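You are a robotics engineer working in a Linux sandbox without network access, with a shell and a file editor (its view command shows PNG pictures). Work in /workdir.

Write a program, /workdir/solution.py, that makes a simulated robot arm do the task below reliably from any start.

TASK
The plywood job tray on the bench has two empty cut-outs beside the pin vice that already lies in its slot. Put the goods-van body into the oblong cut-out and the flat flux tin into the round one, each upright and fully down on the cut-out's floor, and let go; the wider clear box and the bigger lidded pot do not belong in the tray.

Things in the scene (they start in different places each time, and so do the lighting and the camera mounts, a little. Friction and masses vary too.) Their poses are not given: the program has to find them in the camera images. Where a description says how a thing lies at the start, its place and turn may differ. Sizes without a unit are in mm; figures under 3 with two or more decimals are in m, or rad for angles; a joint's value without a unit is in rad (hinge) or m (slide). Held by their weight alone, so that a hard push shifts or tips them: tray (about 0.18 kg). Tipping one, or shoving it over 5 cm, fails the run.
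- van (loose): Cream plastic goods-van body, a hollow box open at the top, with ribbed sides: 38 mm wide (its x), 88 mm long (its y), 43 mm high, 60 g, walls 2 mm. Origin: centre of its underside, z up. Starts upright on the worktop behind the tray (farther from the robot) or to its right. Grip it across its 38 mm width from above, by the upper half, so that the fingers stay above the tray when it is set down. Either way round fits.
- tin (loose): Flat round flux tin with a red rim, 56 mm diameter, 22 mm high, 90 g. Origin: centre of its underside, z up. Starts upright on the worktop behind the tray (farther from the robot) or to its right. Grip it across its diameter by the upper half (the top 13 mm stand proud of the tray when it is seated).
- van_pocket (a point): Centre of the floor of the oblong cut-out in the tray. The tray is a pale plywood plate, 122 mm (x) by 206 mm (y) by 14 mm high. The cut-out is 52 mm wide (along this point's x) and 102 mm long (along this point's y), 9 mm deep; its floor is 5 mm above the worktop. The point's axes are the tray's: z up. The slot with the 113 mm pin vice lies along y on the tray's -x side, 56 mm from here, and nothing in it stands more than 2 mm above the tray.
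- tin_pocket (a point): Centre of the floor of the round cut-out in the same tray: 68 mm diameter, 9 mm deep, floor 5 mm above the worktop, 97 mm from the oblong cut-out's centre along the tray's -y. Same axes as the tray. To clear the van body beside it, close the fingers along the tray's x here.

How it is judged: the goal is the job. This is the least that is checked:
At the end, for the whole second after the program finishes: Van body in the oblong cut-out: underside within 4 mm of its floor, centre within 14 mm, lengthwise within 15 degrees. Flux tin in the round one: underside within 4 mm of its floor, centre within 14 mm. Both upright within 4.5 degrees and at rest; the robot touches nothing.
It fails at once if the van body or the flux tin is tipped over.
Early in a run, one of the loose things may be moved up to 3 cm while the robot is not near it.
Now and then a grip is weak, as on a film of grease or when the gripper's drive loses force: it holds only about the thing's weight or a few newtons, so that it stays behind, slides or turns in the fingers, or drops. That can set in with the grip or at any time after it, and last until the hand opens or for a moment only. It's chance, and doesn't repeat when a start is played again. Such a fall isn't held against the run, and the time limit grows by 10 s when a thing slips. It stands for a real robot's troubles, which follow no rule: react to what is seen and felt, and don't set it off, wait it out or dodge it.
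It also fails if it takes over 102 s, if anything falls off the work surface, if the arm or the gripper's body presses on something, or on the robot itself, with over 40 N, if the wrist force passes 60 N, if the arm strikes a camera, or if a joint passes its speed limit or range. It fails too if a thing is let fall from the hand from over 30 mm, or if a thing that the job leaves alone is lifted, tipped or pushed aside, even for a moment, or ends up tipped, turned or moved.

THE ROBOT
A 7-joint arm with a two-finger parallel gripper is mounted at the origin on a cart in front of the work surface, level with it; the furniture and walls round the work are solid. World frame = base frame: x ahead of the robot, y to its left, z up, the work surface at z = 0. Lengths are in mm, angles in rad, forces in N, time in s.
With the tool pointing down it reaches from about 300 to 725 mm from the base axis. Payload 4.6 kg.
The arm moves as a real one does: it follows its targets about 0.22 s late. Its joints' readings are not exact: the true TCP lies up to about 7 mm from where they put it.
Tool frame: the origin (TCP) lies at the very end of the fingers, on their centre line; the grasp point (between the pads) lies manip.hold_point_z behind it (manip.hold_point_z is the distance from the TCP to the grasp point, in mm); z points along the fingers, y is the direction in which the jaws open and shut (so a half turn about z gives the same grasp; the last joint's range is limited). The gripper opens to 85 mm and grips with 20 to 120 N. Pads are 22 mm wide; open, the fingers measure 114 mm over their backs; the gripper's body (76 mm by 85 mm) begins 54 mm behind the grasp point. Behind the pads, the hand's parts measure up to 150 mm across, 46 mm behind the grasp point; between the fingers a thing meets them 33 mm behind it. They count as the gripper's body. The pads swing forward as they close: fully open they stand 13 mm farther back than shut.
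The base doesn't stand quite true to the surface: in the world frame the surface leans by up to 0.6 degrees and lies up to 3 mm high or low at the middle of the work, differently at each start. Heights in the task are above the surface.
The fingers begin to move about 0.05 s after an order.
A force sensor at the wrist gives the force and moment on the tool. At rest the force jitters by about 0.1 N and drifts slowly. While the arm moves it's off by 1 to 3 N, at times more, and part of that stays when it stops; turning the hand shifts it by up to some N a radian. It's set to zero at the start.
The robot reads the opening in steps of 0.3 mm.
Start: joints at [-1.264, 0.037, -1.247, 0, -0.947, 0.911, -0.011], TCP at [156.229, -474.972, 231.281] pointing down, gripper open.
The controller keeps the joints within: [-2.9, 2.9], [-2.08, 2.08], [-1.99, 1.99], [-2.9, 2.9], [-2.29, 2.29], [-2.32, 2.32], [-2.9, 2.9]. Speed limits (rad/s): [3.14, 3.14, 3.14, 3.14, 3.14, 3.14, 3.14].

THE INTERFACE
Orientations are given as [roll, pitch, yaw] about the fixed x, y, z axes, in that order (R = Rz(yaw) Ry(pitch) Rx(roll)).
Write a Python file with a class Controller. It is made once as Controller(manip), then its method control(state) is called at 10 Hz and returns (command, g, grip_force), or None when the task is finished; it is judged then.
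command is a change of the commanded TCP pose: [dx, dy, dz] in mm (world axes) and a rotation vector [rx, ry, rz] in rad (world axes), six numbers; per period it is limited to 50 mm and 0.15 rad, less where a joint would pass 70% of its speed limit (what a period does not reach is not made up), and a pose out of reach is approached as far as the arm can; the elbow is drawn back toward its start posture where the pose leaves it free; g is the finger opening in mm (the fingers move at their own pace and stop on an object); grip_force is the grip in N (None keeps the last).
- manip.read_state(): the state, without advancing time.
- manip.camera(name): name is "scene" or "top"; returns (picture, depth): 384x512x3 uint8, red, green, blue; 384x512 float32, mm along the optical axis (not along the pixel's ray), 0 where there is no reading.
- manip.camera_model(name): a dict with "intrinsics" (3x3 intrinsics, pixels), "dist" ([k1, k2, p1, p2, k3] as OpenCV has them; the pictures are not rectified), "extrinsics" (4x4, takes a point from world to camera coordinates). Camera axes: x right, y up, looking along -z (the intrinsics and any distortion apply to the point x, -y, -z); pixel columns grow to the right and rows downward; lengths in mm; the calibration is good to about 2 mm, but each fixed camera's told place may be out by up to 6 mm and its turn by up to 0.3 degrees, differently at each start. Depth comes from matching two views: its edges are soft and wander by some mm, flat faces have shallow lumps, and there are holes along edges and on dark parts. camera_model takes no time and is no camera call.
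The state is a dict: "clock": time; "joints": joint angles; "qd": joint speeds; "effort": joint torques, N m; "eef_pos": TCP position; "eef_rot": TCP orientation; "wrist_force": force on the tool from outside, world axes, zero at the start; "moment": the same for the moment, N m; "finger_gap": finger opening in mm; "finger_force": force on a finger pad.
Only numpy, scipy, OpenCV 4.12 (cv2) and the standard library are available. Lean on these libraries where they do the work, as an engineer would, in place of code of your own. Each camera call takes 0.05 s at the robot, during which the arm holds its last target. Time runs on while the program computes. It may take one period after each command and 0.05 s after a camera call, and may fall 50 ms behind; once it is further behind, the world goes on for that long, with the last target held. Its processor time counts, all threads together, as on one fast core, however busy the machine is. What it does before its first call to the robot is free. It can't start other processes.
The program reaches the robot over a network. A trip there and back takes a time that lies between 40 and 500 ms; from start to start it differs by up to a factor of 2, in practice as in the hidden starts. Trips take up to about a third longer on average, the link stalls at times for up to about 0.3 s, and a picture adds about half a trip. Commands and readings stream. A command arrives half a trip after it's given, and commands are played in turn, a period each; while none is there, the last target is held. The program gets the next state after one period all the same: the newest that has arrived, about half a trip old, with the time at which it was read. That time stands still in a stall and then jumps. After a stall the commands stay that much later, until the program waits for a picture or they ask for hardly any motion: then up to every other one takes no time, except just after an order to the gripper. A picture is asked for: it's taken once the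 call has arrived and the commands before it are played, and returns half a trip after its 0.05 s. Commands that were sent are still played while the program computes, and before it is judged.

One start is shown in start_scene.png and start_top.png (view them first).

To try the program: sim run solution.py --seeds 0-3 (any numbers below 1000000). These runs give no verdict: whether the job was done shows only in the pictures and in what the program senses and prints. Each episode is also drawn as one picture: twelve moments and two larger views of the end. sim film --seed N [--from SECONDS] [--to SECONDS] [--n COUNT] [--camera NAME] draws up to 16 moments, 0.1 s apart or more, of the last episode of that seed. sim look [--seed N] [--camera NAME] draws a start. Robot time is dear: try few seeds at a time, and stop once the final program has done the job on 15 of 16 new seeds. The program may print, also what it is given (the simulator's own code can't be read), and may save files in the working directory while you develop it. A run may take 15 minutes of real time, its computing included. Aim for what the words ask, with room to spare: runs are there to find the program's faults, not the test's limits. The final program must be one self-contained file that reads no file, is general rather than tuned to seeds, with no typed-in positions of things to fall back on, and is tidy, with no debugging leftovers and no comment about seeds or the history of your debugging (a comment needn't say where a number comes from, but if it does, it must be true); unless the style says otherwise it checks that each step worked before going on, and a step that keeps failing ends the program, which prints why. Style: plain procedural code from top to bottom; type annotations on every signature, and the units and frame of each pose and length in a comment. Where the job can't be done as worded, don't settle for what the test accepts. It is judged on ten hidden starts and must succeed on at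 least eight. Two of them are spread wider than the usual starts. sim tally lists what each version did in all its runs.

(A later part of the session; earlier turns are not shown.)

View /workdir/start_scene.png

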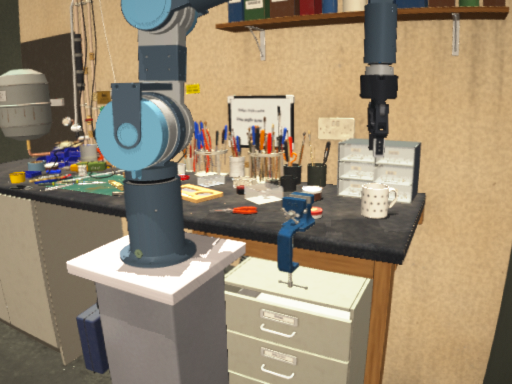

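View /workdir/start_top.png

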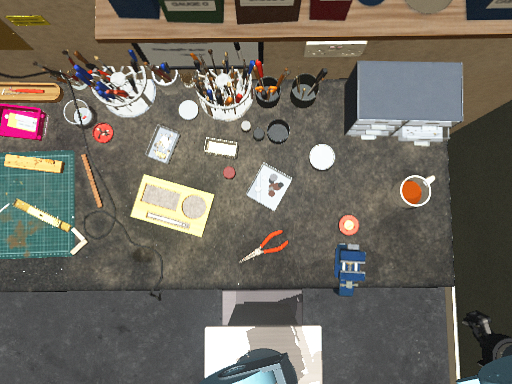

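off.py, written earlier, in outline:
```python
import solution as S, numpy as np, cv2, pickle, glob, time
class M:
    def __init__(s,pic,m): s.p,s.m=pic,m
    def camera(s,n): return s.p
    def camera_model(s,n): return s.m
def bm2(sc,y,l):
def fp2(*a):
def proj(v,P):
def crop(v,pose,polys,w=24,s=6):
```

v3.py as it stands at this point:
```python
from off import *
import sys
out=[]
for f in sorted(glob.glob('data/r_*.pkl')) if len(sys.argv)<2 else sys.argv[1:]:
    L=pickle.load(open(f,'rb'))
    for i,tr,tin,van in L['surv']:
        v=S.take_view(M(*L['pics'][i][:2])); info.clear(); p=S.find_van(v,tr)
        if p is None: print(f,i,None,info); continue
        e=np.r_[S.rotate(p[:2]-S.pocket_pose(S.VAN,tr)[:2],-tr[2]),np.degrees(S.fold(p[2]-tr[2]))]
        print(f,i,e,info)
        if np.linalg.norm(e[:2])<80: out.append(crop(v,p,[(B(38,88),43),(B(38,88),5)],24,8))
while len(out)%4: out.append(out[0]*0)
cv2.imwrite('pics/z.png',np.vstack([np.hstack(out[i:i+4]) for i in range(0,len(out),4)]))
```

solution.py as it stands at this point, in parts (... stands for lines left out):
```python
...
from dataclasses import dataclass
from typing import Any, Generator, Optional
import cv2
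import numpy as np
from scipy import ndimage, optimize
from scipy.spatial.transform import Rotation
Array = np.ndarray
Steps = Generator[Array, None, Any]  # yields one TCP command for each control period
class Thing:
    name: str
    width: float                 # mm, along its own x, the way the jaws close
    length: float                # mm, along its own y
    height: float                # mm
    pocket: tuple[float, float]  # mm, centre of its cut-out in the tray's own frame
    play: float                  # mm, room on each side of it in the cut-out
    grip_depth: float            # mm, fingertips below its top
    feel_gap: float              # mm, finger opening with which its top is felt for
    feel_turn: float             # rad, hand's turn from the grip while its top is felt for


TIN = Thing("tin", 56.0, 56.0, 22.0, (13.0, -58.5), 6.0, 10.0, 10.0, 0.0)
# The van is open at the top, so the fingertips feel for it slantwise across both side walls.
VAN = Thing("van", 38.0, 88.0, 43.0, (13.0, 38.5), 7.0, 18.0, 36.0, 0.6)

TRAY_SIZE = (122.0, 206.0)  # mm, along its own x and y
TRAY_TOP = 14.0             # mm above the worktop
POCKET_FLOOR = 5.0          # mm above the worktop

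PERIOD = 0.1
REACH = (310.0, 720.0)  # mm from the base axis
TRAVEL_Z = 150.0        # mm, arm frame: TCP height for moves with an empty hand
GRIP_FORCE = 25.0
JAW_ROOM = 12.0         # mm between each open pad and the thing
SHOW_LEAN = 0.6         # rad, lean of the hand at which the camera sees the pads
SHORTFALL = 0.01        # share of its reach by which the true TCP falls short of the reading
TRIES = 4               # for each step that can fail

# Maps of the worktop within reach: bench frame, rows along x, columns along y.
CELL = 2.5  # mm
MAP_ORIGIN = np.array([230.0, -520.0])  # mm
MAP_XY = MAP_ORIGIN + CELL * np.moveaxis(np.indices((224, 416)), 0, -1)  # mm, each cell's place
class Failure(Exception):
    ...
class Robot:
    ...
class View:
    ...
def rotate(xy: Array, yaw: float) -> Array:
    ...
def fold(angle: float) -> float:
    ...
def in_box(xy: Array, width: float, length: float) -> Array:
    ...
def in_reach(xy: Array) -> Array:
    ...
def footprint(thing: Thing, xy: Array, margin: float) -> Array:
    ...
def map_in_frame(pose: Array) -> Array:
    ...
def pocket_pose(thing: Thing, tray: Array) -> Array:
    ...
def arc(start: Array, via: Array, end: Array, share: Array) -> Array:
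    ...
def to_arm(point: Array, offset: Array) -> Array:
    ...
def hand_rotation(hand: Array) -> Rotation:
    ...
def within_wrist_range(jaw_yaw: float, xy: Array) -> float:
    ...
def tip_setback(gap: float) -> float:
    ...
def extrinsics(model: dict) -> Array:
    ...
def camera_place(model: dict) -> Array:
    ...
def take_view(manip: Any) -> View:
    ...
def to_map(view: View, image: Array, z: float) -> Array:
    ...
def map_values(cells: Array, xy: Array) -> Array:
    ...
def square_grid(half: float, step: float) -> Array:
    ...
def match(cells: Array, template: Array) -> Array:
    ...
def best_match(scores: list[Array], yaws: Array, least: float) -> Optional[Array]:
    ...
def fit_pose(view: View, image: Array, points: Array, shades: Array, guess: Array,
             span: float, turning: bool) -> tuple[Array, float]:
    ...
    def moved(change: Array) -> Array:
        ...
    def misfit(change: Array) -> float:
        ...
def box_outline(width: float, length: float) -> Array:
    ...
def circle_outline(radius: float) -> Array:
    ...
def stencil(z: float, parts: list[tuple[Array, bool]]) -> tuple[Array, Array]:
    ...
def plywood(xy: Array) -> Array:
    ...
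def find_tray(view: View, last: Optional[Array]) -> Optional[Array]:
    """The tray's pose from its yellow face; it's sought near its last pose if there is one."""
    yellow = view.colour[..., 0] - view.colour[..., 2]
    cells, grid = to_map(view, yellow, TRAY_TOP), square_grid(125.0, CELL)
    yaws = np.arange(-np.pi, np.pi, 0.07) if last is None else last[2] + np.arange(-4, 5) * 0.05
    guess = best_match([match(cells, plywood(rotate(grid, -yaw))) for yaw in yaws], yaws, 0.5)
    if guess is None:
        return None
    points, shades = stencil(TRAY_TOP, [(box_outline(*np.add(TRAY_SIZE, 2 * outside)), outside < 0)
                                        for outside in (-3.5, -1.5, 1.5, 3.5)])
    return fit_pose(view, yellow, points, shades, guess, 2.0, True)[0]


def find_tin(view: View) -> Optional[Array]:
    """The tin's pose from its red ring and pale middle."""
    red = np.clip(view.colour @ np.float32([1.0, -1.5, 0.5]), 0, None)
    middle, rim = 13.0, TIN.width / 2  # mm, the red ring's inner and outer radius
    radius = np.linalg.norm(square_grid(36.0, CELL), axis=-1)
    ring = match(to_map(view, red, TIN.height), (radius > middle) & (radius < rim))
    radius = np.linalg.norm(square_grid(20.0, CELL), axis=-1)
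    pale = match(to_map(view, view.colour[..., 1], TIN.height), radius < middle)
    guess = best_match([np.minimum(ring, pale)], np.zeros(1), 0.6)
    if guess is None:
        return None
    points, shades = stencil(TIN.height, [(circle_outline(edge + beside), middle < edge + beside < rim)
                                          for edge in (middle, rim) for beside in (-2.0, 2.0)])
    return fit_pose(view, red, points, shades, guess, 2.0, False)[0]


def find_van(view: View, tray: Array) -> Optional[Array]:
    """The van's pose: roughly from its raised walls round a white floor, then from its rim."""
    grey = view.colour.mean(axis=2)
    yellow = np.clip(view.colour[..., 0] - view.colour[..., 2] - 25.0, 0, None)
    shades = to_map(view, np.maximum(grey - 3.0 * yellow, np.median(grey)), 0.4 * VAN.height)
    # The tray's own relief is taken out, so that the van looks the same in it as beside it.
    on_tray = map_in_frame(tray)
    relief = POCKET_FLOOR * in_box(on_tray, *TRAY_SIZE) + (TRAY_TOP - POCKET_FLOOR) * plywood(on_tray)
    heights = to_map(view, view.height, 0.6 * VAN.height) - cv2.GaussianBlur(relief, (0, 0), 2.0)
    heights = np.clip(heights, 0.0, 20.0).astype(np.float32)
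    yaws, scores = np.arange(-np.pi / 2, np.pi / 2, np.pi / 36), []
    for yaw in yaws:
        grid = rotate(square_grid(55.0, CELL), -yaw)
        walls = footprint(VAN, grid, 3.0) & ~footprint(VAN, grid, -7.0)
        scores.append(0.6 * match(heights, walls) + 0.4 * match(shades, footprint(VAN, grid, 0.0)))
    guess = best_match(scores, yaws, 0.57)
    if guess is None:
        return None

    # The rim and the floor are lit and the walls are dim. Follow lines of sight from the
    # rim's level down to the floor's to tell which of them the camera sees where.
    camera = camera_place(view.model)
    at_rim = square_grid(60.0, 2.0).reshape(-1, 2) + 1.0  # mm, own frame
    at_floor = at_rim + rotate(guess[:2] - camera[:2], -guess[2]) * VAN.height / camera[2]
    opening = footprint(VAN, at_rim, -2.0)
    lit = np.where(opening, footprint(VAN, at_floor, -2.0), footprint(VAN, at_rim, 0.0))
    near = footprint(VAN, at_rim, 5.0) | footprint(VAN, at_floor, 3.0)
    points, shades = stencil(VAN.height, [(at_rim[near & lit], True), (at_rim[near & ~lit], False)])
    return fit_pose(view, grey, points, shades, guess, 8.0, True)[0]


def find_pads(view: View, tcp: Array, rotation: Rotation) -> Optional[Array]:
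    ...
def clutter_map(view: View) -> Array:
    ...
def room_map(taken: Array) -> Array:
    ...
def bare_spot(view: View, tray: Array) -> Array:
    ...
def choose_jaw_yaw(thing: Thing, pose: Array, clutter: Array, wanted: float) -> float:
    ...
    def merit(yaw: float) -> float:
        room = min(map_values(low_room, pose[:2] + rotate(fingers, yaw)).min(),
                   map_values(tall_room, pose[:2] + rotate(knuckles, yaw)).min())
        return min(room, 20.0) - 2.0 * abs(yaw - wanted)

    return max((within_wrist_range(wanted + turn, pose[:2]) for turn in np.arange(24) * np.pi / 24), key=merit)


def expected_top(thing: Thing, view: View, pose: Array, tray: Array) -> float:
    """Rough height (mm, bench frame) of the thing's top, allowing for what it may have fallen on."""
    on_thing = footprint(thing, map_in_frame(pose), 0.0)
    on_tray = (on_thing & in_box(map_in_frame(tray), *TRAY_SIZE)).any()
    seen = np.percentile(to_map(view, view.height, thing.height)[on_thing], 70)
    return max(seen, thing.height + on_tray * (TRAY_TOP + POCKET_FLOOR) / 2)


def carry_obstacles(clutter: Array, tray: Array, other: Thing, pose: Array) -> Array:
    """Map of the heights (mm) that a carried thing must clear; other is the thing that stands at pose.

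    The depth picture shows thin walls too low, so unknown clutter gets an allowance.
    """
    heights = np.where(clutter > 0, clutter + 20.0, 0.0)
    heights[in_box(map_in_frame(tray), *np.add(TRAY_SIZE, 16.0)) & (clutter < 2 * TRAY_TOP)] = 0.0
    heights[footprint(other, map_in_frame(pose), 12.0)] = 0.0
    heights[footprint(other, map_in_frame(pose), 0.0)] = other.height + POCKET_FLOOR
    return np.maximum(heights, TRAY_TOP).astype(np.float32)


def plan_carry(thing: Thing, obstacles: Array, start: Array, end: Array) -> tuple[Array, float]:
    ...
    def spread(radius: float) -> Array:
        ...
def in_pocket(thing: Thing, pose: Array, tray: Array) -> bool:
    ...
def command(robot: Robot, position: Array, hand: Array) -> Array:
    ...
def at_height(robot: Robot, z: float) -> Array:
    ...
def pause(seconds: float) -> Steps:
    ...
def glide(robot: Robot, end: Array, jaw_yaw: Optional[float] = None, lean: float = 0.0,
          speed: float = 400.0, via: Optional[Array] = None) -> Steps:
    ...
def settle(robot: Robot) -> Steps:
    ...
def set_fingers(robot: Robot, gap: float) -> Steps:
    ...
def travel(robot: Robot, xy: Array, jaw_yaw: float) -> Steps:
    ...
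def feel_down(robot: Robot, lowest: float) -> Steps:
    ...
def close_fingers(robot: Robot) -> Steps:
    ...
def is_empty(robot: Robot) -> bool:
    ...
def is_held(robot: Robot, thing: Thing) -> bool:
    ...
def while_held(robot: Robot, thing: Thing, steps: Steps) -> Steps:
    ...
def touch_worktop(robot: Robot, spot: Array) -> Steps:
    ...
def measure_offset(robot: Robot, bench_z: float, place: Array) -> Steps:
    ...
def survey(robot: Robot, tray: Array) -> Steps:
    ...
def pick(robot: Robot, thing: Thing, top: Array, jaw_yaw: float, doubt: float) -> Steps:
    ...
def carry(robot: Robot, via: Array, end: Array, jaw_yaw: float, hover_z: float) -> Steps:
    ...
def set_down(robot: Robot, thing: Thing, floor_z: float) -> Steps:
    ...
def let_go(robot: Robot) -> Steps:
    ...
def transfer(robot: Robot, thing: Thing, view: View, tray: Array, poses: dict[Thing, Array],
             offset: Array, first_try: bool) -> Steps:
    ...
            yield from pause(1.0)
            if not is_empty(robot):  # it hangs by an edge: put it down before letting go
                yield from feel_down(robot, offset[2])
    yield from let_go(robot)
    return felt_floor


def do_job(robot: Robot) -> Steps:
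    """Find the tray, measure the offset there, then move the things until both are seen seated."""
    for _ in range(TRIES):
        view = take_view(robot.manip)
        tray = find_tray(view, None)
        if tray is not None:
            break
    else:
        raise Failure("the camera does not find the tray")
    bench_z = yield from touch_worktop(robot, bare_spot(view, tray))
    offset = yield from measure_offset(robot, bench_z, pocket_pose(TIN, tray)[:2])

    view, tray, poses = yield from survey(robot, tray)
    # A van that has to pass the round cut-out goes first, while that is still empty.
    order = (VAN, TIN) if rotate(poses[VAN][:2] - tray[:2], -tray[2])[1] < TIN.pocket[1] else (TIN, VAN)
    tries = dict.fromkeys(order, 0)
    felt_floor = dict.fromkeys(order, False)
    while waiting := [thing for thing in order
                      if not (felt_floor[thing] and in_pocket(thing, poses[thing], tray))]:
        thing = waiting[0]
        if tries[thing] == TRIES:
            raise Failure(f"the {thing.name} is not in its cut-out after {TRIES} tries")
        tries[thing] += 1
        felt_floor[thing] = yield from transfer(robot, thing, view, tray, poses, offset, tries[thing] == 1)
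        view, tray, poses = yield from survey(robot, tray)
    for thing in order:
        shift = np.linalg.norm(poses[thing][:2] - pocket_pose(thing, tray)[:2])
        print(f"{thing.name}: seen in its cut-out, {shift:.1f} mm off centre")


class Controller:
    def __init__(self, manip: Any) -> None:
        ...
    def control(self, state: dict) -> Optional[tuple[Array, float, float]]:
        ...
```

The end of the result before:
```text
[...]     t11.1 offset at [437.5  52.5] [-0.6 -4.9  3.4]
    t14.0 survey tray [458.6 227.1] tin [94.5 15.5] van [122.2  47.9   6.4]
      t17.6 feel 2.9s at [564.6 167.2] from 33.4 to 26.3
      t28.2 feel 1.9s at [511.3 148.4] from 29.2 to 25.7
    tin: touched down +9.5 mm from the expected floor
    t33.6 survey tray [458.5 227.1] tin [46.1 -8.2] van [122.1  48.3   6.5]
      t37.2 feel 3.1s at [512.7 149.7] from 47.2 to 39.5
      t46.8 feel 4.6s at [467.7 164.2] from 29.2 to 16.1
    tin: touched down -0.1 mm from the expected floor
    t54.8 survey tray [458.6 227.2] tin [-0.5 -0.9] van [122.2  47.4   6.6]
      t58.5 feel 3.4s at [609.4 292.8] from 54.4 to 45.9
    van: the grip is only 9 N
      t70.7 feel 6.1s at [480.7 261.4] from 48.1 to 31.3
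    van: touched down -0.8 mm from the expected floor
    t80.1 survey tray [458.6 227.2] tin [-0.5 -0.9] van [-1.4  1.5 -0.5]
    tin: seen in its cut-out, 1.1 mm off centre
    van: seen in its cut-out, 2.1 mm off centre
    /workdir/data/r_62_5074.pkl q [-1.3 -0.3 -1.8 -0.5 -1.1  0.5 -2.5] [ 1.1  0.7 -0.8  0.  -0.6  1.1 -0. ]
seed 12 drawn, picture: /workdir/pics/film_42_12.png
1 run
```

```bash
cd /workdir; cp inj_a.py /tmp/; sim run inj_a.py --seeds 10 | grep -v -e carry -e pkl; cat > v7.py <<'E'
from off import *
import sys
np.set_printoptions(precision=1)
L=pickle.load(open(sys.argv[1],'rb'));out=[]
for i,tr,tin,van in L['surv'][2:]:
    v=S.take_view(M(*L['pics'][i][:2]));pk=S.pocket_pose(S.VAN,tr)
    v2=S.View(v.model,cv2.applyColorMap(np.clip(v.height*5,0,255).astype(np.uint8),cv2.COLORMAP_TURBO)[...,::-1],None)
    out.append(np.vstack([crop(v,pk,[],22,9),crop(v2,pk,[],22,9)]))
cv2.imwrite('pics/z.png',np.hstack(out))
last=None
for s,p,g in L['log']:
    k=(round(s['finger_gap']),round(s['finger_force']/3),round(s['wrist_force'][2]/4))
    if s['clock']>55 and (g==0 or s['wrist_force'][2]>2) and k!=last: print('%.2f'%s['clock'],s['eef_pos'],round(g),'%.1f %.1f'%(s['finger_gap'],s['finger_force']),s['wrist_force'],s['moment']*100)
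    last=k
E
python3 v7.py data/r_1266_5015.pkl
```

View /workdir/pics/z.png

```text
seed 10: stopped at 102.01 s: out of time (102.01 s, 2.43 s of it while the program computed)
  peaks (forces smoothed over 0.04 s; joint_speed as a share of its limit): {'wrist_N': 24.43, 'joint_speed': 0.38}
  printed:
      t5.5 feel 3.9s at [452.5  45. ] from 14.0 to 4.9
    t11.1 offset at [452.5  45. ] [-0.9 -3.6  4.9]
    t14.0 survey tray [458.5 211.5] tin [143.5 196. ] van [166.4 -19.5  39.2]
      t18.0 feel 3.3s at [646.  312.4] from 34.9 to 27.9
      t23.2 feel 1.6s at [646.  312.4] from 18.1 to None
      t29.4 feel 5.0s at [462.5 149.5] from 30.7 to 18.2
    tin: touched down +0.5 mm from the expected floor
    t37.9 survey tray [458.5 211.5] tin [-0.5 -0.1] van [166.4 -19.4  39.2]
      t42.0 feel 4.1s at [643.3 190.5] from 55.9 to 46.4
      t47.8 feel 1.5s at [643.3 190.5] from 43.4 to None
      t53.9 feel 3.0s at [494.  242.9] from 49.6 to 43.1
    van: touched down +9.6 mm from the expected floor
    t60.2 survey tray [458.5 211.5] tin [-0.5 -0.1] van [3.1 2.8 2.3]
      t63.9 feel 3.9s at [486.9 247.4] from 69.4 to 60.1
      t69.5 feel 1.5s at [486.9 247.4] from 57.1 to None
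      t74.4 feel 3.3s at [483.3 245.2] from 49.6 to 42.3
    van: touched down +8.7 mm from the expected floor
    t81.0 survey tray [458.5 211.5] tin [-0.5 -0.1] van [ 1.1 -0.4  0.9]
      t84.5 feel 4.2s at [484.2 244.6] from 69.4 to 59.2
      t90.4 feel 1.5s at [484.2 244.6] from 56.2 to None
      t95.3 feel 3.6s at [483.2 245.3] from 49.6 to 41.5
    van: touched down +7.9 mm from the expected floor
seed 10 drawn, picture: /workdir/pics/film_43_10.png
1 run
56.81 [494.1 242.7  43. ] 0 37.9 25.8 [ 1.3 -2.1  4.8] [-7.7 17.5  2.5]
56.91 [494.1 242.7  42.9] 0 37.9 26.4 [-0.4 -3.1  9.7] [-24.3  39.2   2.2]
57.01 [494.2 242.7  42.9] 0 37.9 26.6 [-0.3 -3.1 11.2] [-21.2  40.8   0.9]
57.21 [494.2 242.8  42.9] 62 37.9 26.3 [ 0.4 -2.8  8.7] [-14.3  29.3   3.2]
67.72 [487.1 247.2  59.9] 36 36.0 1.8 [ 1.7 -2.6  3.8] [-18.9  -0.2   4.7]
67.83 [487.1 247.2  59.7] 36 36.0 3.2 [ 1.6 -3.2  6.7] [-34.6  -0.1   3.7]
72.12 [487.  247.2  42.2] 0 55.0 0.0 [ 2.3 -1.2  0. ] [4.  3.3 3.4]
72.22 [487.  247.2  42.2] 0 40.3 25.4 [ 0.2 -1.5 10.8] [ 2.1 37.1 -1.4]
72.33 [486.9 247.2  42.2] 0 40.0 23.7 [ 0.5 -1.2  8.7] [ 3.1 41.3  3.8]
72.83 [487.  247.2  42.7] 0 40.0 24.2 [ 2.5 -1.4 -0.8] [2.9 2.5 3.3]
77.53 [483.3 245.   42.3] 0 40.0 24.5 [ 1.8 -1.9  3.2] [-9.6 19.5  4.8]
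77.62 [483.4 245.1  42.1] 0 40.0 24.7 [ 1.  -2.6  7.1] [-20.7  34.1   6. ]
77.72 [483.4 245.1  42. ] 0 40.0 24.9 [ 0.6 -3.1 10.2] [-30.1  54.4   6.4]
78.12 [483.5 245.   42. ] 64 40.0 24.8 [ 0.2 -2.8 10. ] [-24.2  58.    5.9]
88.47 [484.4 244.4  59.2] 36 36.0 1.1 [ 2.1 -2.1  2.5] [-5.9 -6.6  5.5]
92.97 [484.2 244.4  41.3] 0 55.0 0.0 [ 2.4 -1.2  0. ] [4.4 2.9 3.1]
93.07 [484.3 244.4  41.3] 0 40.0 0.0 [ 2.8 -1.3  0.4] [3.9 1.  2.7]
93.17 [484.3 244.5  41.4] 0 37.6 24.7 [-0.1 -2.4 15.8] [-16.3  59.8   3.1]
93.77 [484.3 244.5  41.9] 0 37.6 25.2 [ 2.2 -1.5 -0.9] [3.7 3.6 4.5]
98.67 [483.2 245.1  41.5] 0 37.6 25.9 [ 0.7 -2.4  6.4] [-13.3  35.3   2.8]
98.77 [483.3 245.1  41.4] 0 37.6 26.5 [-0.7 -3.1 11.7] [-30.1  68.5   4.2]
98.87 [483.3 245.1  41.4] 0 37.6 27.0 [-2.1 -4.1 16.7] [-47.5 101.4   4.4]
98.97 [483.3 245.1  41.4] 0 37.6 27.3 [-3.  -4.7 19.3] [-58.3 118.7   3.3]
99.07 [483.3 245.1  41.4] 62 37.6 26.9 [-1.2 -3.6 15.1] [-40.4  86.8   3.3]
99.17 [483.3 245.1  41.4] 62 37.6 26.7 [-1.4 -3.7 13.6] [-38.8  85.6   3.6]
```

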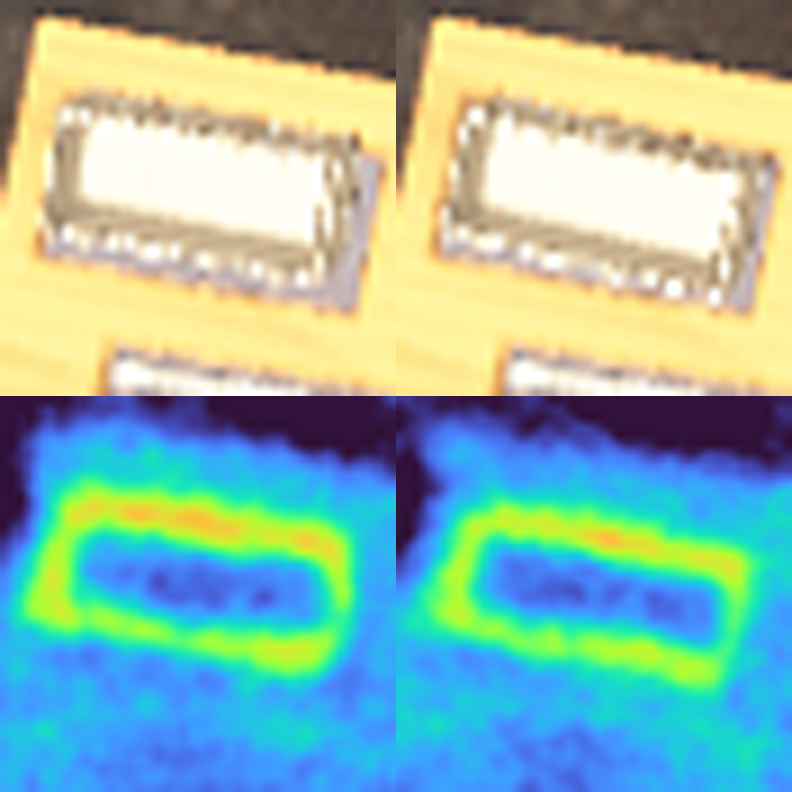

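```bash
cd /workdir; python3 - <<'E'
s=open('solution.py').read()
def R(a,b,n=1):
    global s
    assert s.count(a)==n,(a,s.count(a)); s=s.replace(a,b)
R('''    feel_gap: float  ''','''    deep_grip: float             # mm, the same when it may lie tilted on the tray
    feel_gap: float  ''')
R("6.0, 10.0, 10.0, 0.0)","6.0, 10.0, 11.0, 10.0, 0.0)")
R("7.0, 18.0, 36.0, 0.6)","7.0, 18.0, 30.0, 36.0, 0.6)")
R("SHORTFALL = ","SEATED_WITHIN = 3.2     # mm above the seated height; resting on the cut-out's rim gives 5 or more\nSHORTFALL = ")
a=s.index("def expected_top");b=s.index("def carry_obstacles")
s=s[:a]+'''def on_tray(thing: Thing, pose: Array, tray: Array) -> bool:
    """Whether any of the thing lies over the tray."""
    return (footprint(thing, map_in_frame(pose), 0.0) & in_box(map_in_frame(tray), *TRAY_SIZE)).any()


def expected_top(thing: Thing, view: View, pose: Array, tray: Array) -> float:
    """Rough height (mm, bench frame) of the thing's top, allowing for what it may have fallen on."""
    seen = to_map(view, view.height, thing.height)[footprint(thing, map_in_frame(pose), 0.0)]
    support = (TRAY_TOP + POCKET_FLOOR) / 2 if on_tray(thing, pose, tray) else 0.0
    return max(np.percentile(seen, 70), support + thing.height)


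'''+s[b:]
a=s.index("def pick(");b=s.index("def do_job(")
s=s[:a]+'''def feel_top(robot: Robot, thing: Thing, jaw_yaw: float, highest: float, lowest: float) -> Steps:
    """Height of the top of the thing under the hand, sought from highest to lowest (mm, arm frame), or None."""
    robot.gap = thing.feel_gap
    yield from glide(robot, at_height(robot, highest), jaw_yaw - thing.feel_turn)
    yield from set_fingers(robot, thing.feel_gap)
    yield from settle(robot)
    touch_z = yield from feel_down(robot, lowest)
    if touch_z is None:
        print(f"{thing.name}: its top was not felt where it was expected")
        return None
    top_z = touch_z + tip_setback(thing.feel_gap)
    yield from glide(robot, at_height(robot, top_z + 5.0))
    return top_z


def grip(robot: Robot, thing: Thing, jaw_yaw: float, top_z: float, depth: float) -> Steps:
    """Grip the thing with the fingertips depth (mm) below its top at top_z (mm, arm frame).

    Returns whether it's held.
    """
    open_gap = thing.width + 2 * JAW_ROOM
    robot.gap = open_gap
    yield from glide(robot, robot.position, jaw_yaw)
    yield from set_fingers(robot, open_gap)
    level_z = top_z - tip_setback(open_gap)  # the TCP with the open fingertips level with the top
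    yield from glide(robot, at_height(robot, level_z + 1.5), speed=60.0)
    yield from settle(robot)
    if (yield from feel_down(robot, level_z - 1.0)) is not None:
        print(f"{thing.name}: an open finger came down on something")
        return False
    yield from glide(robot, at_height(robot, top_z - depth - tip_setback(thing.width)), speed=60.0)
    yield from settle(robot)

    for attempt in range(TRIES):
        if attempt:
            yield from set_fingers(robot, open_gap)
        yield from close_fingers(robot)
        gap, force = robot.state["finger_gap"], robot.state["finger_force"]
        firm, square = force > 0.6 * GRIP_FORCE, gap < thing.width + 1.2
        if is_held(robot, thing) and firm and square:
            return True
        print(f"{thing.name}: poor grip, {force:.0f} N at {gap:.1f} mm")
        if gap < thing.width / 2:
            break
    return is_held(robot, thing) and firm


def carry(robot: Robot, via: Array, end: Array, jaw_yaw: float, hover_z: float) -> Steps:
    """Lift to the height of end, follow the arc there and sink to hover_z (all mm, arm frame)."""
    yield from glide(robot, at_height(robot, max(end[2], robot.position[2] + 15.0)), speed=100.0)
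    yield from settle(robot)
    yield from glide(robot, end, jaw_yaw, speed=250.0, via=via)
    yield from glide(robot, at_height(robot, hover_z), speed=60.0)
    yield from settle(robot)


def let_go(robot: Robot) -> Steps:
    """Open the fingers if anything may be between them, and draw them up clear."""
    if not is_empty(robot):
        yield from set_fingers(robot, min(robot.state["finger_gap"] + 2 * JAW_ROOM, 84.0))
    yield from glide(robot, at_height(robot, robot.position[2] + 45.0), speed=150.0)


def set_down(robot: Robot, thing: Thing, seated_z: float, floor_z: float) -> Steps:
    """Lower the held thing by touch and let go; returns whether it's felt to stand on the floor.

    seated_z is the TCP's height with the thing seated, floor_z the floor's (mm, arm frame).
    """
    touch_z = yield from feel_down(robot, seated_z - 4.0)
    yield from pause(0.2)
    held = is_held(robot, thing)
    yield from let_go(robot)
    if touch_z is not None and held:
        print(f"{thing.name}: touched down {touch_z - seated_z:+.1f} mm from the seated height")
        if touch_z < seated_z + SEATED_WITHIN:
            return True

    # Either it met the rim or it had shifted in the fingers; the height of its top tells which.
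    yield from settle(robot)
    seated_top = floor_z + thing.height
    top_z = yield from feel_top(robot, thing, robot.hand[0], seated_top + 13.0, seated_top - 4.0)
    if top_z is None:
        return False
    print(f"{thing.name}: its top is {top_z - seated_top:+.1f} mm from the seated height")
    return top_z < seated_top + SEATED_WITHIN


def transfer(robot: Robot, thing: Thing, view: View, tray: Array, poses: dict[Thing, Array],
             offset: Array, first_try: bool) -> Steps:
    """Take the thing to its cut-out and let go; returns whether it was felt to stand on the floor."""
    pose, pocket = poses[thing], pocket_pose(thing, tray)
    place_yaw = within_wrist_range(pocket[2], pocket[:2])
    clutter = clutter_map(view)
    clutter[footprint(thing, map_in_frame(pose), 14.0)] = 0.0
    jaw_yaw = choose_jaw_yaw(thing, pose, clutter, place_yaw)
    other = VAN if thing is TIN else TIN
    via, carry_z = plan_carry(thing, carry_obstacles(clutter, tray, other, poses[other]), pose[:2], pocket[:2])
    top = to_arm(np.append(pose[:2], expected_top(thing, view, pose, tray)), offset)
    doubt = 8.0 if first_try else 12.0  # mm; after a fall the thing may lie tilted or on something
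    depth = thing.deep_grip if on_tray(thing, pose, tray) else thing.grip_depth

    robot.gap = thing.feel_gap
    yield from travel(robot, top[:2], jaw_yaw - thing.feel_turn)
    top_z = yield from feel_top(robot, thing, jaw_yaw, top[2] + doubt, top[2] - doubt - 5.0)
    if top_z is None:
        return False
    if not (yield from grip(robot, thing, jaw_yaw, top_z, depth)):
        yield from let_go(robot)
        return False

    above = robot.position[2] - (top_z - thing.height)  # mm, from the thing's underside up to the TCP
    floor_z = offset[2] + POCKET_FLOOR                  # mm, arm frame
    # Touch takes over above the rim, and high enough for a thing that has slid down the pads.
    hover_z = floor_z + above + max(TRAY_TOP - POCKET_FLOOR + 4.0, thing.grip_depth - 2.0)
    steps = carry(robot, to_arm(np.append(via, carry_z + above), offset),
                  to_arm(np.append(pocket[:2], carry_z + above), offset), place_yaw, hover_z)
    if (yield from while_held(robot, thing, steps)):
        return (yield from set_down(robot, thing, floor_z + above, floor_z))

    print(f"{thing.name}: slipped")
    yield from pause(1.0)
    if not is_empty(robot):  # it hangs by an edge: put it down before letting go
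        yield from feel_down(robot, offset[2])
    yield from let_go(robot)
    return False


'''+s[b:]
open('solution.py','w').write(s)
E
cat > mkinj.sh <<'X'
python3 mkdev.py
for k in "a VAN 11,0 0" "b TIN 0,-10 0" "c VAN 52,10 0.1" "e VAN 0,13 0"; do set -- $k; cp dev.py inj_$1.py; cat >> inj_$1.py <<E
_ca=carry
_bad=[True]
def carry(r,via,end,yaw,hz):
    bad=_bad[0] and is_held(r,$2)
    if bad: end=end+np.append(rotate(np.array([$3.]),yaw),0); yaw+=$4
    yield from _ca(r,via,end,yaw,hz)
    if bad: _bad[0]=False
E
done
X
bash mkinj.sh; (sim run inj_a.py --seeds 10,13; sim run inj_b.py --seeds 10; sim run inj_c.py --seeds 12) | grep -v -e carry -e None -e pkl
```

```text
seed 10: ran (99.69 s, 2.36 s of it while the program computed)
  peaks (forces smoothed over 0.04 s; joint_speed as a share of its limit): {'wrist_N': 24.14, 'joint_speed': 0.38}
  printed:
      t5.8 feel 3.9s at [452.5  45. ] from 14.0 to 4.9
    t11.3 offset at [452.5  45. ] [-1.  -3.6  4.9]
    t14.3 survey tray [458.5 211.5] tin [143.5 196. ] van [166.4 -19.5  39.2]
      t18.6 feel 3.3s at [645.9 312.4] from 34.9 to 28.0
      t30.0 feel 5.0s at [462.5 149.5] from 30.7 to 18.2
    tin: touched down +0.5 mm from the seated height
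    t38.5 survey tray [458.5 211.5] tin [-0.6 -0.1] van [166.4 -19.4  39.2]
      t42.4 feel 4.1s at [643.3 190.5] from 55.9 to 46.4
      t54.3 feel 1.7s at [493.9 242.9] from 49.6 to 47.3
    van: touched down +13.7 mm from the seated height
    van: its top was not felt where it was expected
    t67.7 survey tray [458.5 211.5] tin [-0.6 -0.1] van [0.9 2.4 0.1]
      t71.0 feel 4.1s at [484.5 247.4] from 69.4 to 59.6
    van: poor grip, 23 N at 42.2 mm
      t83.2 feel 3.5s at [483.1 245.3] from 37.6 to 29.6
    van: touched down +8.0 mm from the seated height
      t89.8 feel 5.5s at [483.1 245.3] from 65.9 to 51.8
    van: its top is -0.0 mm from the seated height
    t97.7 survey tray [458.5 211.5] tin [-0.6 -0.1] van [-0.3 -1.  -1.5]
    tin: seen in its cut-out, 0.6 mm off centre
    van: seen in its cut-out, 1.0 mm off centre
seed 13: stopped at 102.01 s: out of time (102.01 s, 1.89 s of it while the program computed)
  peaks (forces smoothed over 0.04 s; joint_speed as a share of its limit): {'wrist_N': 23.07, 'joint_speed': 0.36}
  printed:
      t5.4 feel 4.4s at [437.5  35. ] from 14.0 to 3.4
    t11.5 offset at [437.5  35. ] [-4.4 -2.2  3.4]
    t14.5 survey tray [436.5 200.2] tin [139.1  55.4] van [222.3 -18.2  -7.6]
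      t18.5 feel 3.5s at [590.1 200.5] from 33.4 to 25.8
      t29.6 feel 5.0s at [451.  141.3] from 29.2 to 16.8
    tin: touched down +0.6 mm from the seated height
    t38.1 survey tray [436.5 200.2] tin [-0.   0.3] van [222.2 -18.2  -7.6]
      t42.3 feel 4.5s at [673.5 226. ] from 54.4 to 45.1
      t55.4 feel 3.4s at [459.7 239.5] from 48.1 to 41.3
    van: touched down +9.2 mm from the seated height
    van: its top was not felt where it was expected
    t71.2 survey tray [436.5 200.2] tin [-0.1  0.3] van [ 2.3  1.6 -4.2]
      t74.5 feel 4.2s at [450.9 241. ] from 67.9 to 57.9
    van: poor grip, 23 N at 43.3 mm
    van: poor grip, 23 N at 43.3 mm
    van: poor grip, 23 N at 43.3 mm
    van: poor grip, 23 N at 43.3 mm
    t89.8 survey tray [436.5 200.3] tin [-0.   0.3] van [-0.5  1.9 -0.5]
      t93.1 feel 4.2s at [448.1 241.2] from 67.9 to 57.9
seed 10 drawn, picture: /workdir/pics/film_45_10.png
seed 13 drawn, picture: /workdir/pics/film_45_13.png
2 run
seed 10: ran (97.26 s, 1.82 s of it while the program computed)
  peaks (forces smoothed over 0.04 s; joint_speed as a share of its limit): {'wrist_N': 24.43, 'joint_speed': 0.36}
  printed:
      t5.4 feel 3.9s at [452.5  45. ] from 14.0 to 4.9
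    t11.0 offset at [452.5  45. ] [-1.  -3.6  4.9]
    t13.9 survey tray [458.5 211.5] tin [143.5 196. ] van [166.5 -19.5  38.9]
      t17.9 feel 3.3s at [645.9 312.3] from 34.9 to 27.9
    tin: poor grip, 4 N at 55.3 mm
      t30.8 feel 2.3s at [460.3 139.7] from 30.7 to 26.5
    tin: touched down +8.8 mm from the seated height
      t35.9 feel 3.0s at [460.3 139.7] from 44.9 to 38.5
    tin: its top is +6.3 mm from the seated height
    t41.5 survey tray [458.5 211.5] tin [-0.6 -5.3] van [166.4 -19.3  39.3]
      t45.2 feel 4.4s at [460.7 144.3] from 48.4 to 37.6
      t56.3 feel 3.3s at [462.4 149.4] from 29.7 to 22.3
    tin: touched down +5.6 mm from the seated height
      t62.4 feel 5.1s at [462.4 149.4] from 44.9 to 32.1
    tin: its top is -0.1 mm from the seated height
    t70.1 survey tray [458.1 211.3] tin [-0.1 -1.4] van [166.7 -18.4  39.5]
      t74.0 feel 4.1s at [643.3 190.5] from 55.9 to 46.4
      t86.0 feel 5.9s at [482.9 244.9] from 49.6 to 34.2
    van: touched down +0.6 mm from the seated height
    t95.2 survey tray [458.1 211.3] tin [-0.1 -1.3] van [-0.1  2.4 -1.2]
    tin: seen in its cut-out, 1.4 mm off centre
    van: seen in its cut-out, 2.4 mm off centre
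seed 10 drawn, picture: /workdir/pics/film_46_10.png
1 run
seed 12: stopped at 112.01 s: out of time (112.01 s, 2.02 s of it while the program computed)
  peaks (forces smoothed over 0.04 s; joint_speed as a share of its limit): {'wrist_N': 22.24, 'joint_speed': 0.56}
  printed:
      t5.3 feel 3.9s at [437.5  52.5] from 14.0 to 3.4
    t10.9 offset at [437.5  52.5] [-0.6 -4.9  3.4]
    t13.8 survey tray [458.6 227.1] tin [94.5 15.5] van [122.2  47.5   6.6]
      t17.6 feel 2.9s at [564.6 167.2] from 33.4 to 26.3
      t28.2 feel 4.5s at [467.9 164.2] from 29.2 to 16.5
    tin: touched down +0.3 mm from the seated height
    t36.1 survey tray [458.6 227.2] tin [-0.   0.6] van [122.2  47.5   6.6]
      t39.9 feel 3.4s at [609.4 292.8] from 54.4 to 45.9
      t50.5 feel 1.7s at [533.6 264.5] from 48.1 to 45.3
    van: touched down +13.2 mm from the seated height
    van: its top was not felt where it was expected
    t63.0 survey tray [458.6 227.2] tin [0.  0.5] van [95.  12.3  3.1]
      t66.6 feel 5.5s at [577.5 261.3] from 58.4 to 42.2
    van: poor grip, 23 N at 41.1 mm
    van: poor grip, 23 N at 41.1 mm
    van: poor grip, 24 N at 41.1 mm
    van: poor grip, 24 N at 41.1 mm
      t82.3 feel 6.6s at [480.7 261.4] from 48.1 to 28.1
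    van: touched down -4.1 mm from the seated height
    t92.2 survey tray [458.6 227.2] tin [-0.   0.6] van [ 1.5  9.9 -1.4]
      t95.4 feel 7.1s at [483.6 271. ] from 67.9 to 46.0
    van: poor grip, 24 N at 41.4 mm
    van: poor grip, 25 N at 41.4 mm
    van: poor grip, 25 N at 41.1 mm
    van: poor grip, 26 N at 41.1 mm
seed 12 drawn, picture: /workdir/pics/film_47_12.png
1 run
```

```bash
cd /workdir; ls -t data/r_* | head -4; python3 v3.py $(ls -t data/r_* | head -3)
```

View /workdir/pics/z.png

```text
data/r_62_5074.pkl
data/r_1266_5015.pkl
data/r_3595_4947.pkl
data/r_1552_5191.pkl
data/r_62_5074.pkl 2 [122.24  47.53   6.61] ['m0.80/0.50', 'f0.83 d[-1.1 -0.2]']
data/r_62_5074.pkl 3 [122.21  47.5    6.63] ['m0.78/0.51', 'f0.83 d[-1.1 -5.2]']
data/r_62_5074.pkl 4 [95.02 12.35  3.1 ] ['m0.73/0.48', 'f0.62 d[-2.7 -3.9]']
data/r_62_5074.pkl 5 [ 1.54  9.88 -1.36] ['m0.71/0.53', 'f0.63 d[-0.7  5.7]']
data/r_1266_5015.pkl 2 [166.54 -19.45  38.9 ] ['m0.77/0.52', 'f0.80 d[-2.  -0.3]']
data/r_1266_5015.pkl 3 [166.36 -19.3   39.33] ['m0.78/0.53', 'f0.80 d[-2.1 -0.3]']
data/r_1266_5015.pkl 4 [166.71 -18.44  39.53] ['m0.79/0.50', 'f0.80 d[-2.1  2.2]']
data/r_1266_5015.pkl 5 [-0.14  2.38 -1.16] ['m0.77/0.51', 'f0.82 d[-3.1 -1.5]']
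data/r_3595_4947.pkl 2 [222.27 -18.22  -7.61] ['m0.81/0.50', 'f0.83 d[-1.3 -1.6]']
data/r_3595_4947.pkl 3 [222.24 -18.23  -7.58] ['m0.83/0.48', 'f0.83 d[-1.3 -4.1]']
data/r_3595_4947.pkl 4 [ 2.29  1.63 -4.24] ['m0.74/0.47', 'f0.64 d[-1.7 -1.8]']
data/r_3595_4947.pkl 5 [-0.54  1.9  -0.51] ['m0.74/0.50', 'f0.65 d[-4.5 -1.6]']
```

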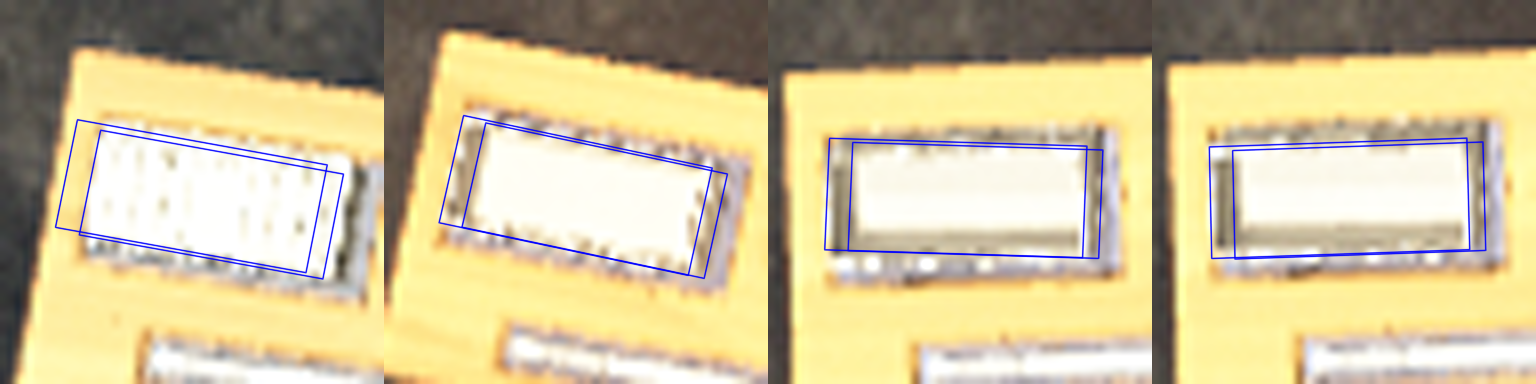

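```bash
cd /workdir; python3 - <<'E'
s=open('solution.py').read()
def R(a,b,n=1):
    global s
    assert s.count(a)==n,(a,s.count(a)); s=s.replace(a,b)
R('''    heights = np.clip(heights, 0.0, 20.0).astype(np.float32)
''','''    raised = np.clip(heights, 0.0, 20.0).astype(np.float32)
''')
R("match(heights, walls)","match(raised, walls)")
R('''0.57)
    if guess is None:
        return None
''','''0.57)
    if guess is None or np.median(heights[footprint(VAN, map_in_frame(guess), -10.0)]) > VAN.height / 2:
        return None  # not there, or not open at the top
''')
a=s.index("    for attempt in range(TRIES):\n        if attempt:");b=s.index("def carry(")
s=s[:a]+'''    # A thing that leans on an edge jams askew between the pads. Closing off centre, to one
    # side and then the other, pushes it off that edge.
    centre = robot.position
    nudges = [8.0, -8.0, 0.0]  # mm, along the jaws
    for _ in range(TRIES):
        yield from close_fingers(robot)
        gap, force = robot.state["finger_gap"], robot.state["finger_force"]
        askew = gap > thing.width + 1.2
        if is_held(robot, thing) and not askew and force > 0.6 * GRIP_FORCE:
            return True
        print(f"{thing.name}: poor grip, {force:.0f} N at {gap:.1f} mm")
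        if gap < thing.width / 2 or not nudges:
            break
        yield from set_fingers(robot, open_gap)
        if askew:
            yield from glide(robot, centre + np.append(rotate([nudges.pop(0), 0.0], jaw_yaw), 0.0))
            yield from settle(robot)
    return False


'''+s[b:]
open('solution.py','w').write(s)
E
python3 v3.py $(ls -t data/r_* | head -3) | cut -c1-60; sed -i 's/"c VAN 52,10 0.1"/"c VAN -11,0 0" "d VAN 30,25 0.5"/' mkinj.sh; bash mkinj.sh;  (sim run inj_a.py --seeds 13; sim run inj_c.py --seeds 12;  sim run inj_d.py --seeds 7) | grep -v -e carry -e None -e pkl -e feel
```

```text
data/r_62_5074.pkl 2 [122.24  47.53   6.61] ['m0.80/0.50', '
data/r_62_5074.pkl 3 [122.21  47.5    6.63] ['m0.78/0.51', '
data/r_62_5074.pkl 4 None ['m0.73/0.48']
data/r_62_5074.pkl 5 None ['m0.71/0.53']
data/r_1266_5015.pkl 2 [166.54 -19.45  38.9 ] ['m0.77/0.52',
data/r_1266_5015.pkl 3 [166.36 -19.3   39.33] ['m0.78/0.53',
data/r_1266_5015.pkl 4 [166.71 -18.44  39.53] ['m0.79/0.50',
data/r_1266_5015.pkl 5 [-0.14  2.38 -1.16] ['m0.77/0.51', 'f
data/r_3595_4947.pkl 2 [222.27 -18.22  -7.61] ['m0.81/0.50',
data/r_3595_4947.pkl 3 [222.24 -18.23  -7.58] ['m0.83/0.48',
data/r_3595_4947.pkl 4 [ 2.29  1.63 -4.24] ['m0.74/0.47', 'f
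data/r_3595_4947.pkl 5 [-0.54  1.9  -0.51] ['m0.74/0.50', 'f
seed 13: stopped at 102.01 s: out of time (102.01 s, 1.53 s of it while the program computed)
  peaks (forces smoothed over 0.04 s; joint_speed as a share of its limit): {'wrist_N': 23.18, 'joint_speed': 0.36}
  printed:
    t11.6 offset at [437.5  35. ] [-4.4 -2.2  3.4]
    t14.6 survey tray [436.5 200.3] tin [139.1  55.5] van [222.2 -18.2  -7.6]
    tin: touched down +0.6 mm from the seated height
    t38.0 survey tray [436.5 200.2] tin [0.1 0.4] van [222.3 -18.2  -7.6]
    van: touched down +9.2 mm from the seated height
    van: its top was not felt where it was expected
    t71.6 survey tray [436.5 200.2] tin [0.  0.4] van [ 2.3  1.8 -4. ]
    van: poor grip, 23 N at 43.3 mm
    van: poor grip, 23 N at 45.4 mm
    van: touched down +8.1 mm from the seated height
seed 13 drawn, picture: /workdir/pics/film_48_13.png
1 run
seed 12: ran (95.17 s, 2.18 s of it while the program computed)
  peaks (forces smoothed over 0.04 s; joint_speed as a share of its limit): {'wrist_N': 22.09, 'joint_speed': 0.56}
  printed:
    t11.2 offset at [437.5  52.5] [-0.6 -5.   3.4]
    t14.2 survey tray [458.6 227.2] tin [94.5 15.4] van [122.2  47.4   6.6]
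    tin: touched down +0.3 mm from the seated height
    t36.6 survey tray [458.6 227.2] tin [0.  0.6] van [122.2  47.5   6.6]
    van: touched down +8.2 mm from the seated height
    van: its top was not felt where it was expected
    t65.2 survey tray [458.6 227.2] tin [0.  0.5] van [-1.3  1.7 -3.8]
    van: touched down +6.7 mm from the seated height
    van: its top is -0.9 mm from the seated height
    t93.2 survey tray [458.6 227.2] tin [-0.   0.5] van [-0.1 -1.5  1. ]
    tin: seen in its cut-out, 0.5 mm off centre
    van: seen in its cut-out, 1.5 mm off centre
seed 12 drawn, picture: /workdir/pics/film_49_12.png
1 run
seed 7: ran (93.99 s, 2.17 s of it while the program computed)
  peaks (forces smoothed over 0.04 s; joint_speed as a share of its limit): {'wrist_N': 19.94, 'joint_speed': 0.36}
  printed:
    t11.5 offset at [440.  15.] [-2.  -0.4  3.9]
    t14.5 survey tray [443.8 180.5] tin [103.7 217.9] van [183.6  44.8  46.6]
    tin: touched down +1.1 mm from the seated height
    t37.1 survey tray [443.8 180.5] tin [-0.6 -1.5] van [183.6  44.9  46.7]
    van: touched down +11.6 mm from the seated height
    van: its top is +10.9 mm from the seated height
    t62.0 survey tray [443.1 180. ] tin [-0.3 -1.1] van [31.2 28.7 27.9]
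    van: touched down +4.7 mm from the seated height
    van: its top is +1.1 mm from the seated height
    t91.9 survey tray [443.7 180.5] tin [-0.6 -1.5] van [-1.5 -1.6  0.2]
    tin: seen in its cut-out, 1.6 mm off centre
    van: seen in its cut-out, 2.2 mm off centre
seed 7 drawn, picture: /workdir/pics/film_50_7.png
1 run
```

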